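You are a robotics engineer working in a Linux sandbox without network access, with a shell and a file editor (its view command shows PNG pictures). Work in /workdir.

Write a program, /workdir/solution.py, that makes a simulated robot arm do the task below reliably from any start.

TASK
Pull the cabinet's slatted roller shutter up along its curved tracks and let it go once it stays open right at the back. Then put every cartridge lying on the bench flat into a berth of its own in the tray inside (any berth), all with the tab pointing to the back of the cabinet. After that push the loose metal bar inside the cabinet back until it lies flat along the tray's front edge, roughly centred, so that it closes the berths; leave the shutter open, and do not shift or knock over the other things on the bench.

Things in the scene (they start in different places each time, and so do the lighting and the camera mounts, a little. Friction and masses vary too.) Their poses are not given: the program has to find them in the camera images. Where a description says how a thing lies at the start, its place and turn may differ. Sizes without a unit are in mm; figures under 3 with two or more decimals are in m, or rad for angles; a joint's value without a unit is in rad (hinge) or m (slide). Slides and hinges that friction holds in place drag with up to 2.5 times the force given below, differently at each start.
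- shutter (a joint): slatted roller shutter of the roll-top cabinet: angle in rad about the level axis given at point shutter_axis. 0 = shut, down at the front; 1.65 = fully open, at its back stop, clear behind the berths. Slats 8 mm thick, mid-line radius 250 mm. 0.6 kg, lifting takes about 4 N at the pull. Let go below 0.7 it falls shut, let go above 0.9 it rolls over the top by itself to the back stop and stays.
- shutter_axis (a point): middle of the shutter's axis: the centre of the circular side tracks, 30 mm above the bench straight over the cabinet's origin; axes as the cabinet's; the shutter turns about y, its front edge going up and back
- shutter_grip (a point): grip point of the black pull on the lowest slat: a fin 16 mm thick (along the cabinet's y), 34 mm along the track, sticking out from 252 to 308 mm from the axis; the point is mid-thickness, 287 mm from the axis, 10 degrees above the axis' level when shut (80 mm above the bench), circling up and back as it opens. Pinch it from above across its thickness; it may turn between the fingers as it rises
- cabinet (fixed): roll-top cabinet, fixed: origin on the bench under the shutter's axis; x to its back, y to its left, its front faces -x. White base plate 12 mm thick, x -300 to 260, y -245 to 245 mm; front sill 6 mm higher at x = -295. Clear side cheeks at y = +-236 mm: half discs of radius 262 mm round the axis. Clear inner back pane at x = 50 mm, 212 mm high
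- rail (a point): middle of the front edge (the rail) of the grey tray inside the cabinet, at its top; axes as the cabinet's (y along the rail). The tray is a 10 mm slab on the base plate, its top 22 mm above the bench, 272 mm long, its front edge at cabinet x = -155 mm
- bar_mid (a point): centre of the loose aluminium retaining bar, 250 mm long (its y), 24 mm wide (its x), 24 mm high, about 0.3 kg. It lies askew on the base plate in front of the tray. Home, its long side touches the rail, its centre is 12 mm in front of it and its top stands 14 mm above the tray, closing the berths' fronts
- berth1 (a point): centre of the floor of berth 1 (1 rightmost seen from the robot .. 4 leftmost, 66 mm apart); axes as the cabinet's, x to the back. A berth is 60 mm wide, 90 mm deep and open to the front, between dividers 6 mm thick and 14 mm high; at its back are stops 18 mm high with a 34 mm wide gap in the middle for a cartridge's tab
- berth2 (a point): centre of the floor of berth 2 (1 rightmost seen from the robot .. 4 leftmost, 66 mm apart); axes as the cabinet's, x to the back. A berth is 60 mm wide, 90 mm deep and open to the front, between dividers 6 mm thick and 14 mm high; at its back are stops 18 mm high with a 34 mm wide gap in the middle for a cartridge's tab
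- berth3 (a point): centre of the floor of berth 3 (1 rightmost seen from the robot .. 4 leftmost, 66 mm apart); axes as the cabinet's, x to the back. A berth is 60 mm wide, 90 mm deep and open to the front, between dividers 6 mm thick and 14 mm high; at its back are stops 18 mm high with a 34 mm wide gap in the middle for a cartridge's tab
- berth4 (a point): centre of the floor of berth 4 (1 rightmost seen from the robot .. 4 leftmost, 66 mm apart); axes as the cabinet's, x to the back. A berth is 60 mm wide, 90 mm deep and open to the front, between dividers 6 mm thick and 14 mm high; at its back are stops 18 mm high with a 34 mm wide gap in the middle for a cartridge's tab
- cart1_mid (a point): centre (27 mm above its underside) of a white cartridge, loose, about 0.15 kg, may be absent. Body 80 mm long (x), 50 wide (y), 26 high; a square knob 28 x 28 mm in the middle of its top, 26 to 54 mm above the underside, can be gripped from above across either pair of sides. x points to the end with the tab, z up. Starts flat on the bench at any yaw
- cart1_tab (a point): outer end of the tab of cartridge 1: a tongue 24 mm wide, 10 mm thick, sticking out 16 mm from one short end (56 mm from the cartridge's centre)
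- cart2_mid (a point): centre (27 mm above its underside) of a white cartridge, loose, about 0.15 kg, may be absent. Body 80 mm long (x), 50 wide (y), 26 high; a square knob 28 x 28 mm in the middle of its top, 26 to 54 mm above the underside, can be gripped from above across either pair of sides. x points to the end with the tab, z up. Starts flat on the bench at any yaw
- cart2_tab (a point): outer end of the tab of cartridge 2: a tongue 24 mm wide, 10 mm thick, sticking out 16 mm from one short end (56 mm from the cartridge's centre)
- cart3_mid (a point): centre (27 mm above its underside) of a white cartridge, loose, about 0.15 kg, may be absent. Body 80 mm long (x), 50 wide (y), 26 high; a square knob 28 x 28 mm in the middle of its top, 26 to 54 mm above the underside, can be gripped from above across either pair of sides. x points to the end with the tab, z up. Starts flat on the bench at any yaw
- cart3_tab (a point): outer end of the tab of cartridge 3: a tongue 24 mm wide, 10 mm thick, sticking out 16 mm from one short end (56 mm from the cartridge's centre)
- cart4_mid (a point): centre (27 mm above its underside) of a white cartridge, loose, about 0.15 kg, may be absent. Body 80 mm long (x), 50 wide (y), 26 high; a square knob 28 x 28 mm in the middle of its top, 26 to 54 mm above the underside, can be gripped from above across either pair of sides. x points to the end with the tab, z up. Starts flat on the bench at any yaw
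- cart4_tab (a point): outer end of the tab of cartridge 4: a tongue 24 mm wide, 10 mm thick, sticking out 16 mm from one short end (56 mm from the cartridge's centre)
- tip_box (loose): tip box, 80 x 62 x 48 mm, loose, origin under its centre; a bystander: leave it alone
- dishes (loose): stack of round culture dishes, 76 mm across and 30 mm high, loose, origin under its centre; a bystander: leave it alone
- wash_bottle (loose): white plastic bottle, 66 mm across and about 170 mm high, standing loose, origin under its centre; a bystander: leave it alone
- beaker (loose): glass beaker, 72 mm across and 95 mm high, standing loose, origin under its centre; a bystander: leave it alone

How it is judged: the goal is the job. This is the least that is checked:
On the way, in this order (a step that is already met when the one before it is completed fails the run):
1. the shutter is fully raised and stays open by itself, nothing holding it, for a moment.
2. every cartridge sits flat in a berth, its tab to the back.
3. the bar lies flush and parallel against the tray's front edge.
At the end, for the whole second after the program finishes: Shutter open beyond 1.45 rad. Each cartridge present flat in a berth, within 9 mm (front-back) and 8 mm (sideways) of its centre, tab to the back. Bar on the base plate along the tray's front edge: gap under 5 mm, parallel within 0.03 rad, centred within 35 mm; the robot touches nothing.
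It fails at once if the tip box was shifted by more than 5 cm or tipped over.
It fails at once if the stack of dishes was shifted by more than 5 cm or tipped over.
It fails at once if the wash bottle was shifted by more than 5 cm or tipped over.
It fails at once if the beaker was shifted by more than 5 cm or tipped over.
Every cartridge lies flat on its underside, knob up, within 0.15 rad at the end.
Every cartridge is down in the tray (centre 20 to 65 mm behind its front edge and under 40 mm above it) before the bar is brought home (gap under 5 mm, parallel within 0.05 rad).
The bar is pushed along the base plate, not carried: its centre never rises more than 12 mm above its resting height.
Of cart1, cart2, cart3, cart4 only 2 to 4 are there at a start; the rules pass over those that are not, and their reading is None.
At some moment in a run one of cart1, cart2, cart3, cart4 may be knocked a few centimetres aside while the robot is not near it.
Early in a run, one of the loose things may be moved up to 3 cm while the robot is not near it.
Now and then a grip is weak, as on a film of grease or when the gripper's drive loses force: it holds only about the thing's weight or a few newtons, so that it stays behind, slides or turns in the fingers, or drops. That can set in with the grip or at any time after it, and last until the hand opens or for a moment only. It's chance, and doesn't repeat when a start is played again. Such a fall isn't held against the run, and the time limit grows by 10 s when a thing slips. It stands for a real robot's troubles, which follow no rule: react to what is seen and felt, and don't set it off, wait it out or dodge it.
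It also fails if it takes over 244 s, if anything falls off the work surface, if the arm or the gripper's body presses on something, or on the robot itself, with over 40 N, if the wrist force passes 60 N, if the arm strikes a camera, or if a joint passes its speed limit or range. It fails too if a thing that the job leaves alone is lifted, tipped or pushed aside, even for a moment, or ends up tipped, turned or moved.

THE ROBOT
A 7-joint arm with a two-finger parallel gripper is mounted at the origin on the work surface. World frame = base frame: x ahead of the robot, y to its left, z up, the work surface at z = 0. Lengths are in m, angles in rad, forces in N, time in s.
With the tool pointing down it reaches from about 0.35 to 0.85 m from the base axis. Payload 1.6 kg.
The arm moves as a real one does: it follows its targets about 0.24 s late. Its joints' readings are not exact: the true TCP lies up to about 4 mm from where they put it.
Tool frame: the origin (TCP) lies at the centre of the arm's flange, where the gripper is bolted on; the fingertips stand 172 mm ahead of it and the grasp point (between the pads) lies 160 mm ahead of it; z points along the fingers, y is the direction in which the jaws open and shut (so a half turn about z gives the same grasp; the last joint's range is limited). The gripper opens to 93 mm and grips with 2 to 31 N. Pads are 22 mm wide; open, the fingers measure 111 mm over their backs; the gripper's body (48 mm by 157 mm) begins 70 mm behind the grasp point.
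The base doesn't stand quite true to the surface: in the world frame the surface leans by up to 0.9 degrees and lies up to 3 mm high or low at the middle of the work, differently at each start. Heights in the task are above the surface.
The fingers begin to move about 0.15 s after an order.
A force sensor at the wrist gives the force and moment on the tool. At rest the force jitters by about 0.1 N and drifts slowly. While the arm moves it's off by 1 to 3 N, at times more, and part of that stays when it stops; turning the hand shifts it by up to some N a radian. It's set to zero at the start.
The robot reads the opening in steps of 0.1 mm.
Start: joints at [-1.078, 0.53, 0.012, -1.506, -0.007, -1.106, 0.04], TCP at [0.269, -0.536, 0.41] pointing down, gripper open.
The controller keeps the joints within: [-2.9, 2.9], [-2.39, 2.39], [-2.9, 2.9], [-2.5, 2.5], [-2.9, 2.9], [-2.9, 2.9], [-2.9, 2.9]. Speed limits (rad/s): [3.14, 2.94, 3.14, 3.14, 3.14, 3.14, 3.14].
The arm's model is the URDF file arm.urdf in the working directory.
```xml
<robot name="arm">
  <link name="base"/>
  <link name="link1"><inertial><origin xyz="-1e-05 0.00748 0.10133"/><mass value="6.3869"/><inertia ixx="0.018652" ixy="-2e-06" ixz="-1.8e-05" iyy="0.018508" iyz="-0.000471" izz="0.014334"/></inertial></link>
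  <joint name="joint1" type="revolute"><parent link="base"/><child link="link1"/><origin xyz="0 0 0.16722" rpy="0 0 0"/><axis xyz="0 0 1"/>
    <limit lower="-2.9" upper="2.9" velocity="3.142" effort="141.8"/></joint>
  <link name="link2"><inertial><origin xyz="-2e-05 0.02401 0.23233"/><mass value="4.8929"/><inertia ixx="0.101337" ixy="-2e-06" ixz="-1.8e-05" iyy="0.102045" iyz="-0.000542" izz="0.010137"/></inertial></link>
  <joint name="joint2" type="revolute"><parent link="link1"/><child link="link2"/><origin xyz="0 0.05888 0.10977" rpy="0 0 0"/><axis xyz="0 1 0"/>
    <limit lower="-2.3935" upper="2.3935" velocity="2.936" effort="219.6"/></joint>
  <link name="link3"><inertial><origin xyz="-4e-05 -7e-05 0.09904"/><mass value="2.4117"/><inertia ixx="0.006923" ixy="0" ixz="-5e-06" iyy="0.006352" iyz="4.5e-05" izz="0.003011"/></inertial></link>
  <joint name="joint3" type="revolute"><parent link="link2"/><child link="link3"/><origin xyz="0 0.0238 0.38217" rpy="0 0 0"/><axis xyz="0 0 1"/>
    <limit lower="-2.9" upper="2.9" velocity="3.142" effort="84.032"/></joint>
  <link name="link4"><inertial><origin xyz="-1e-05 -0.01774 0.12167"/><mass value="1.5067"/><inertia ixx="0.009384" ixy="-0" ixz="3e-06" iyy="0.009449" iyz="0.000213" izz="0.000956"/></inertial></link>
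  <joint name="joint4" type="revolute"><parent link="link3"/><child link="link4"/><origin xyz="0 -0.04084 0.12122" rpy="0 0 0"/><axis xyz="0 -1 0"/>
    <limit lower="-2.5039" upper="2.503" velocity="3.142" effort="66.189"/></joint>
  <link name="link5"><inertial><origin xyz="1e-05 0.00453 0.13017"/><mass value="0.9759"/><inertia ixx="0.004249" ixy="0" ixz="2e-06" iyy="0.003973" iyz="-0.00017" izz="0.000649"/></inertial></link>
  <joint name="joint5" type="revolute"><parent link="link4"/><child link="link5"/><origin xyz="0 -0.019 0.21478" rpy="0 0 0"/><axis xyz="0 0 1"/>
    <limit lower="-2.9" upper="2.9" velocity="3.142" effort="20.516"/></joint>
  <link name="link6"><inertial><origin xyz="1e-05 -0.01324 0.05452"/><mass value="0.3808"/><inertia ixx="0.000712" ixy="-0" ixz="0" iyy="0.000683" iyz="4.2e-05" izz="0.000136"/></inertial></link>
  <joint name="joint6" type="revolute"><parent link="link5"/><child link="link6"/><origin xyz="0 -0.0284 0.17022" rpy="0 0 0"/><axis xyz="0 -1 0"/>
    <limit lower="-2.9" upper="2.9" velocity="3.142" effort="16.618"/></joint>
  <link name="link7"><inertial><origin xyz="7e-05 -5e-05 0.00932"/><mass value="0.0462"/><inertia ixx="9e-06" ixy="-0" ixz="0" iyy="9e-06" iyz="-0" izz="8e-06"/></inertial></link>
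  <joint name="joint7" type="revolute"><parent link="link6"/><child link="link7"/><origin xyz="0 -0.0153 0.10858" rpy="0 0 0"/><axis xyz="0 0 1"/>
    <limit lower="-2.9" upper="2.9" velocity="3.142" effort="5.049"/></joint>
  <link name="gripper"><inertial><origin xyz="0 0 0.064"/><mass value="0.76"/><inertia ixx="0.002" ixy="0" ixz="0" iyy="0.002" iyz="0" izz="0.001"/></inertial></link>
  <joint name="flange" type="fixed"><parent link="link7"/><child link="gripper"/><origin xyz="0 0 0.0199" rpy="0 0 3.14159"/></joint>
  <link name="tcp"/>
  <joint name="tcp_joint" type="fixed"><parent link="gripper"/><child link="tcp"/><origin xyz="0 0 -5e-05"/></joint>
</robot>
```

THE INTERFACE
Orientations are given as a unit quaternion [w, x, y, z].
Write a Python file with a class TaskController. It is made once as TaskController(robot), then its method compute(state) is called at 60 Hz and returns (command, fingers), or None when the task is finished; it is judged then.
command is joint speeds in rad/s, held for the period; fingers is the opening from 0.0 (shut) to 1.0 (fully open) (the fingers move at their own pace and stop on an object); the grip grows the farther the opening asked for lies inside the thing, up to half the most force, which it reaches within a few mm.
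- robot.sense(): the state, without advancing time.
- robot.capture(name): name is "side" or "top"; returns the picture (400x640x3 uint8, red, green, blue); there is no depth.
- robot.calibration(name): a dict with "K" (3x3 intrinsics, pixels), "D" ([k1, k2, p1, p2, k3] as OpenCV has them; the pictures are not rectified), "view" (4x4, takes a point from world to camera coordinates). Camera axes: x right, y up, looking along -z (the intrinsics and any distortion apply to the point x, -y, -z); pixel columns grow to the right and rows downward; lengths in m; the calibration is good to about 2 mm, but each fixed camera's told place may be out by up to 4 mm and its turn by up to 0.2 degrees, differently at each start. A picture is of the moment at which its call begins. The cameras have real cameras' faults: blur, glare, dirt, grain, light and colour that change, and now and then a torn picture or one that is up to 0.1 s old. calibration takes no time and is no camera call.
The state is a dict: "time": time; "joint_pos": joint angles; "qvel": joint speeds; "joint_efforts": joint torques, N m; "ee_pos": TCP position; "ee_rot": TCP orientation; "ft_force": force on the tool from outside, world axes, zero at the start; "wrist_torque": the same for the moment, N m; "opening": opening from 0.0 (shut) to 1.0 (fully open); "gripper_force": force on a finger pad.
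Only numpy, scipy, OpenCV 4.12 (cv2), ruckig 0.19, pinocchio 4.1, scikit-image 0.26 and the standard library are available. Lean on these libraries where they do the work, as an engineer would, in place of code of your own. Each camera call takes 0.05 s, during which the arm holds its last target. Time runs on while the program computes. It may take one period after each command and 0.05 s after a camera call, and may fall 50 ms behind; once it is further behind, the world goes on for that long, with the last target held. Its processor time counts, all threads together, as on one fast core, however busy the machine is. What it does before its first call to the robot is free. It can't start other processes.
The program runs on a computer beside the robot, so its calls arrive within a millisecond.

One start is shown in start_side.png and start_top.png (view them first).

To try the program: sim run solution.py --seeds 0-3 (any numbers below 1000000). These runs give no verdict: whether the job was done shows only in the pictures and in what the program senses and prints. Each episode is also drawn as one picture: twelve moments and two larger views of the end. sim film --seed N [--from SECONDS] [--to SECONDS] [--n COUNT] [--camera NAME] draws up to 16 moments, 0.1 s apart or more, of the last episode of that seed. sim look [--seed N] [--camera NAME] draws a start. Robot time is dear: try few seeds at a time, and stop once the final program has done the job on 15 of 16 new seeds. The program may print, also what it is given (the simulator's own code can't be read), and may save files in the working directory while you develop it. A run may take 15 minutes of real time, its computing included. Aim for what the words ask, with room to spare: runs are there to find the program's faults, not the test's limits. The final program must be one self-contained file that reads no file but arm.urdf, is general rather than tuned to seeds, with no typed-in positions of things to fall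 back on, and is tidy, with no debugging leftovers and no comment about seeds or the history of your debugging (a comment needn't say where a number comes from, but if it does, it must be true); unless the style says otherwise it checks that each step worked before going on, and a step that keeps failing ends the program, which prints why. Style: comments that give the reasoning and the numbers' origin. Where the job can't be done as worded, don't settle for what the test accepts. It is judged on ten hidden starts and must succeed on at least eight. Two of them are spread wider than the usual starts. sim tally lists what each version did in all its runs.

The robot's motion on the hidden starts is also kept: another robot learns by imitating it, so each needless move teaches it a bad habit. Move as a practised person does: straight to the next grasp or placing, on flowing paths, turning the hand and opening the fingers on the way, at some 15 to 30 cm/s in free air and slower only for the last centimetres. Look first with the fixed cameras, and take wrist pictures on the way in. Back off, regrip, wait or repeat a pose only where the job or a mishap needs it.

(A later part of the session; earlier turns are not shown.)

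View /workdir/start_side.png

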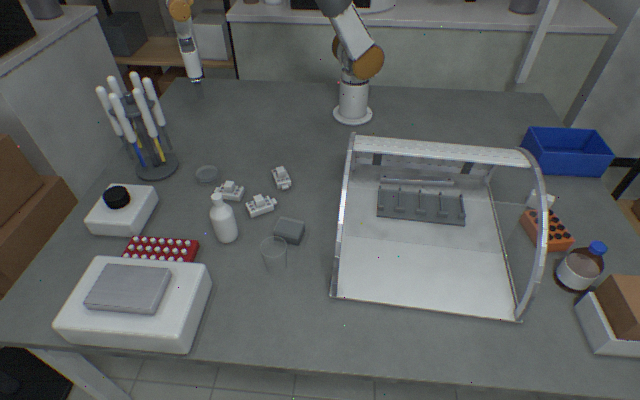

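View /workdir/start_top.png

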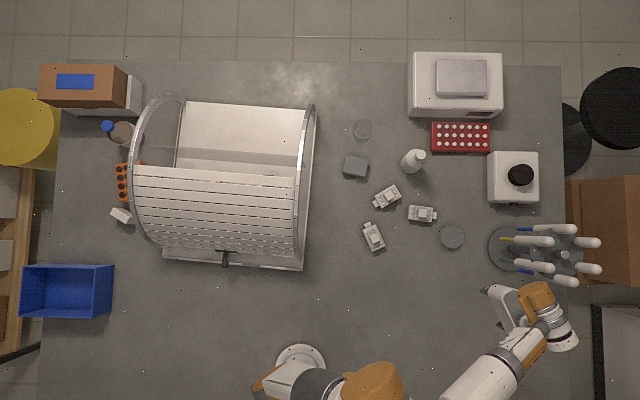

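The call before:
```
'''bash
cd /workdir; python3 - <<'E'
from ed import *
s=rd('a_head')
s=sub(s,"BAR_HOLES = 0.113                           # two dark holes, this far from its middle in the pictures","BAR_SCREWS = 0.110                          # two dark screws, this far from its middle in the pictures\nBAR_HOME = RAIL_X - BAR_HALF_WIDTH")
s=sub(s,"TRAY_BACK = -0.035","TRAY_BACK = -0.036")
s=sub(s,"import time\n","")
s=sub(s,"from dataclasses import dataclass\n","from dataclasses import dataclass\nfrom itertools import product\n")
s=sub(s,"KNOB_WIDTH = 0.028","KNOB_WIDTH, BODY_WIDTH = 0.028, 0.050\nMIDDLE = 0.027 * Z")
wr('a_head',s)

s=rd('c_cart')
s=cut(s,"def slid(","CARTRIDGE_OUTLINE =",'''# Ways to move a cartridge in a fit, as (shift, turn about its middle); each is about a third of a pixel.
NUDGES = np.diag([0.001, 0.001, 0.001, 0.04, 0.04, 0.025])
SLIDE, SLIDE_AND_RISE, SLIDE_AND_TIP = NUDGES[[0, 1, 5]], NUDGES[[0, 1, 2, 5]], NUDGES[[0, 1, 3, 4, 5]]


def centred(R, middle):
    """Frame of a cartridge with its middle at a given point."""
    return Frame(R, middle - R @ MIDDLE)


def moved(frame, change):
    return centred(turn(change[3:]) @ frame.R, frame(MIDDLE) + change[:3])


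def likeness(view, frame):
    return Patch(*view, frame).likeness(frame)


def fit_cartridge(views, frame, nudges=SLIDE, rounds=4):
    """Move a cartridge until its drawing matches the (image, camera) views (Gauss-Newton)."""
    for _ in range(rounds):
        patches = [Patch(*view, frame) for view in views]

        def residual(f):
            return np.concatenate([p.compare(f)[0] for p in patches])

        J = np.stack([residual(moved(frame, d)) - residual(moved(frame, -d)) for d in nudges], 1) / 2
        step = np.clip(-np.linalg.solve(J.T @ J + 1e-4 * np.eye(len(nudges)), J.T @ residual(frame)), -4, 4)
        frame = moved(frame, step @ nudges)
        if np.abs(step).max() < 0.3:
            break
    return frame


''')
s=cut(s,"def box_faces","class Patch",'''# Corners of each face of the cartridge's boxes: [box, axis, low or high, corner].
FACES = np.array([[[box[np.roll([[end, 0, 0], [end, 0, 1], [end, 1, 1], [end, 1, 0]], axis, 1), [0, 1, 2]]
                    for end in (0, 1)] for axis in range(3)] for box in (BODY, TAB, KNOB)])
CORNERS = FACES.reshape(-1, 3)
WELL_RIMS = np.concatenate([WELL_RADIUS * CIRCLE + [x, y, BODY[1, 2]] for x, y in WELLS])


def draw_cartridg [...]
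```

```text
seed 2: ran (13.13 s, 0.27 s of it while the program computed)
  peaks : {'wrist_N': 17.84, 'joint_speed': 0.28}
    0.0 survey [0.63 0.24 0.  ] -0.06 3 [-4.31 -2.39]
    7.4 loose [array([ 514.57, -481.73,   -5.5 ,   -2.5 ]), array([ 545.28, -167.83,   -2.6 ,   -1.88]), array([ 614.93, -280.27,   -3.93,    1.92])] bottle [ 717.99 -349.99   -4.94] off [0.   0.12 0.  ]
    7.4 plan [ 0.51 -0.48  0.04  0.64  0.  ] [0.52 0.27 0.07 3.08 0.  ] 2
    Stopped: there is no clear way for the hand.
seed 4: ran (30.25 s, 0.18 s of it while the program computed)
  peaks : {'wrist_N': 19.52, 'joint_speed': 0.3}
    0.0 survey [ 0.68  0.24 -0.  ] -0.07 4 [-0.7  -0.16]
    7.4 loose [array([ 388.23, -412.47,    5.03,    2.83]), array([ 505.58, -268.98,    2.78,   -1.71]), array([647.88, -78.01,  -0.07,  -0.6 ]), array([ 655.01, -190.79,    0.43,    2.93])] bottle [ 735.06 -324.95    0.06] off [-0.   -1.48 -0.  ]
    7.4 plan [ 0.39 -0.41  0.05 -0.31 -0.  ] [0.58 0.34 0.06 3.07 0.  ] 3
    16.5 put [ 1.54 -0.13  5.15] [1.18 0.45 2.61]
    16.6 loose [array([ 505.59, -268.93,    2.78,   -1.71]), array([647.95, -77.94,  -0.07,  -0.61]), array([ 655.05, -190.87,    0.43,    2.93])] bottle [ 735.06 -324.95    0.06] off [-0.   -1.48 -0.  ]
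    16.6 plan [ 0.51 -0.27  0.05  1.43 -0.  ] [0.57 0.28 0.06 3.07 0.  ] 2
    20.8 berth 3 0.00 -2.21 -0.00 0.55 0.25
    25.0 put [1.32 0.05 3.66] [ 0.71 -0.02  1.65]
    25.0 loose [array([647.92, -77.71,  -0.07,  -0.61]), array([ 655.09, -190.83,    0.43,    2.94])] bottle [ 735.06 -324.95    0.06] off [-0.   -1.48 -0.  ]
    25.0 plan [ 0.65 -0.08  0.04  0.96 -0.  ] [0.57 0.21 0.06 1.5  0.  ] 1
    28.7 berth 2 0.98 -1.41 -0.01 0.62 0.30
    28.7 berth 3 0.02 -2.40 -0.01 0.44 0.23
    Stopped: there is no clear way for the hand.
seed 6: ran (43.37 s, 0.38 s of it while the program computed)
  peaks : {'wrist_N': 24.01, 'joint_speed': 0.52}
    0.0 survey [0.68 0.2  0.  ] -0.02 4 [-1.99 -0.85]
    7.2 loose [array([ 446.26, -319.  ,    2.23,    0.25]), array([ 513.37, -147.51,    1.48,    0.39]), array([ 565.13, -260.55,    0.99,    1.77]), array([ 660.95, -164.55,   -0.05,   -2.08])] bottle [ 757.03 -360.     -0.99] off [-0.  -2.3 -0. ]
    7.2 plan [ 0.45 -0.32  0.05  0.25 -0.  ] [ 0.57  0.3   0.07 -0.02  0.  ] 3
    15.4 put [0.96 0.23 3.17] [-1.63  0.99  3.98]
    15.4 loose [array([ 513.03, -147.4 ,    1.48,    0.38]), array([ 564.84, -260.62,    0.99,    1.77]), array([ 661.1 , -164.52,   -0.05,   -2.08])] bottle [ 757.03 -360.     -0.99] off [-0.  -2.3 -0. ]
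    15.4 plan [ 0.51 -0.15  0.04  0.38 -0.  ] [ 0.57  0.24  0.07 -0.02  0.  ] 2
    19.1 berth 3 -3.74 -1.45 0.00 0.48 0.27
    22.9 put [0.93 0.31 2.47] [-0.82  1.02  1.92]
    22.9 loose [array([ 581.24, -205.89,    0.78,    1.81]), array([ 661.04, -164.66,   -0.05,   -2.07])] bottle [ 757.03 -360.     -0.99] off [-0.  -2.3 -0. ]
    22.9 plan [ 0.58 -0.21  0.04  1.81  0.  ] [ 0.57  0.17  0.07 -0.02  0.  ] 1
    26.8 berth 2 -1.67 -0.86 0.07 0.58 0.37
    26.8 berth 3 -3.94 -1.50 -0.00 0.46 0.28
    30.6 put [1.25 0.25 2.24] [-0.14  0.02  2.  ]
    30.6 loose [array([ 660.86, -164.67,   -0.05,   -2.08])] bottle [ 757.03 -360.     -0.99] off [-0.  -2.3 -0. ]
    30.6 plan [ 0.66 -0.16  0.04  1.07 -0.  ] [0.57 0.11 0.07 3.12 0.  ] 0
    34.0 berth 1 -0.67 -0.69 -0.00 0.52 0.34
    34.0 berth 2 -1.59 -1.20 0.07 0.56 0.37
    34.0 berth 3 -3.95 -1.49 -0.00 0.46 0.29
    37.8 put [ 1.37 -0.09  1.46] [ 1.11 -1.56  3.43]
    37.8 loose [] bottle [ 757.03 -360.     -0.99] off [-0.  -2.3 -0. ]
    37.8 bar [-209.5    6.5  -24. ] 0.74
    39.5 berth 0 2.08 -1.26 0.00 0.61 0.35
    39.5 berth 1 -0.48 -0.60 -0.01 0.52 0.30
    39.5 berth 2 -2.06 -2.44 0.08 0.51 0.32
    39.5 berth 3 -3.23 -2.00 -0.01 0.45 0.26
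    40.9 push True -0.89 [-6.12 -0.1   6.9 ]
    41.8 bar after [-167.5    2.    16. ] 0.83 True
    41.8 berth 0 2.51 -1.16 0.01 0.51 0.24
    41.8 berth 1 -0.20 -0.85 0.01 0.49 0.29
    41.8 berth 2 -0.34 -1.79 0.07 0.45 0.26
    41.8 berth 3 -3.55 -1.93 -0.01 0.45 0.26
    Done: 4 cartridges are berthed, the bar is home and the shutter is open.
seed 9: ran (57.07 s, 0.72 s of it while the program computed)
  peaks : {'wrist_N': 20.37, 'joint_speed': 0.54}
    0.0 survey [ 0.67  0.25 -0.  ] 0.04 4 [-3.47 -2.96]
    7.2 loose [array([ 407.93, -170.22,   -1.72,   -2.07]), array([ 479.09, -311.66,   -2.03,    2.36]), array([ 517.04, -474.2 ,   -1.87,    2.1 ]), array([ 552.97, -209.37,   -3.24,   -1.39])] bottle [ 751.99 -364.99   -4.92] off [-0.   -1.09 -0.  ]
    7.2 plan [ 0.41 -0.17  0.04  1.07 -0.  ] [0.56 0.34 0.06 3.19 0.  ] 3
    14.9 put [ 0.96  0.23 -0.15] [ 0.1  -0.09  2.71]
    14.9 loose [array([ 479.  , -311.18,   -2.  ,    2.36]), array([ 517.08, -474.39,   -1.87,    2.09]), array([ 552.93, -208.85,   -3.24,   -1.39])] bottle [ 751.99 -364.99   -4.92] off [-0.   -1.09 -0.  ]
    14.9 plan [ 0.48 -0.31  0.04  2.36  0.  ] [0.56 0.27 0.06 0.04 0.  ] 2
    19.4 berth 3 2.03 -0.51 -0.01 0.40 0.23
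    23.9 put [ 0.92  0.41 -0.96] [0.31 0.84 2.96]
    23.9 loose [array([ 517.02, -473.63,   -1.87,    2.1 ]), array([ 552.98, -209.04,   -3.24,   -1.39])] bottle [ 751.99 -364.99   -4.92] off [-0.   -1.09 -0.  ]
    23.9 plan [ 0.52 -0.47  0.04  2.1   0.  ] [0.57 0.21 0.06 0.04 0.  ] 1
    28.6 berth 2 0.42 0.63 -0.02 0.51 0.37
    28.6 berth 3 2.42 -0.88 -0.00 0.43 0.28
    33.4 put [ 0.86  0.29 -1.71] [-0.02  0.66  2.29]
    33.4 loose [array([ 553.16, -209.44,   -3.24,   -1.39])] bottle [ 751.99 -364.99   -4.92] off [-0.   -1.09 -0.  ]
    33.4 plan [ 0.55 -0.21  0.04 -1.39  0.  ] [0.57 0.14 0.06 0.04 0.  ] 0
    37.3 berth 1 -4.16 2.04 0.02 0.12 0.11
    37.3 berth 2 0.30 0.01 0.00 0.46 0.35
    37.3 berth 3 2.22 -1.00 -0.00 0.43 0.27
    37.3 berth 1 -4.79 2.01 0.02 0.13 0.13
    37.3 berth 2 0.39 -0.03 0.00 0.47 0.36
    37.3 berth 3 2.04 -0.88 -0.01 0.42 0.28
    The cartridge in berth 2 is not seated.
    37.7 loose [] bottle [ 751.99 -364.99   -4.92] off [-0.   -1.09 -0.  ]
    37.7 stray [(np.float64(0.3), array([544.84, 218.35,   8.47]), array([-0.11, -0.15,  0.98])), (np.float64(0.35), array([543.55, 209.67,  39.13]), array([ 0.97, -0.19, -0.15])), (np.float64(0.46), array([539.12, 207.37,  61.95]), array([ 0.03,  0.05, -1.  ])), (np.float64(0.53), array([539.5 , 219.47,   8.95]), array([-0.19,  0.18,  0.96]))]
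    37.7 bar [-211.   17.   80.] 0.57
    37.7 bar [-211.   17.   80.] 0.57
    37.7 plan [ 0.55  0.21  0.07  0.03 -0.19] [0.57 0.21 0.06 0.04 0.  ] 1
    43.8 put [ 0.21  0.27 15.99] [0.01 0.43 2.21]
    43.8 loose [array([ 554.53, -209.06,   -3.24,   -1.38])] bottle [ 751.99 -364.99   -4.92] off [-0.   -1.09 -0.  ]
    43.8 plan [ 0.55 -0.21  0.04 -1.38  0.  ] [0.57 0.14 0.06 0.04 0.  ] 0
    47.5 berth 1 -4.31 0.03 -0.01 0.42 0.32
    47.5 berth 2 0.41 0.03 0.00 0.48 0.34
    47.5 berth 3 2.18 -0.99 -0.01 0.42 0.28
    51.5 put [ 0.97  0.01 -1.02] [0.51 0.18 2.02]
    51.5 loose [] bottle [ 751.99 -364.99   -4.92] off [-0.   -1.09 -0.  ]
    51.5 bar [-211.   17.   80.] 0.55
    53.3 berth 0 0.74 -0.27 -0.01 0.59 0.39
    53.3 berth 1 -4.51 -0.43 0.01 0.45 0.33
    53.3 berth 2 0.50 0.11 -0.00 0.49 0.35
    53.3 berth 3 2.15 -0.85 -0.01 0.43 0.28
    54.6 push True -0.53 [-7.13  1.82  6.03]
    55.5 bar after [-166.     6.5    0. ] 0.76 True
    55.5 berth 0 0.85 -0.04 -0.02 0.54 0.33
    55.5 berth 1 -4.21 -0.60 0.01 0.42 0.33
    55.5 berth 2 0.09 0.13 -0.00 0.49 0.34
    55.5 berth 3 1.85 -1.16 0.01 0.42 0.25
    Done: 4 cartridges are berthed, the bar is home and the shutter is open.
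4 run
```

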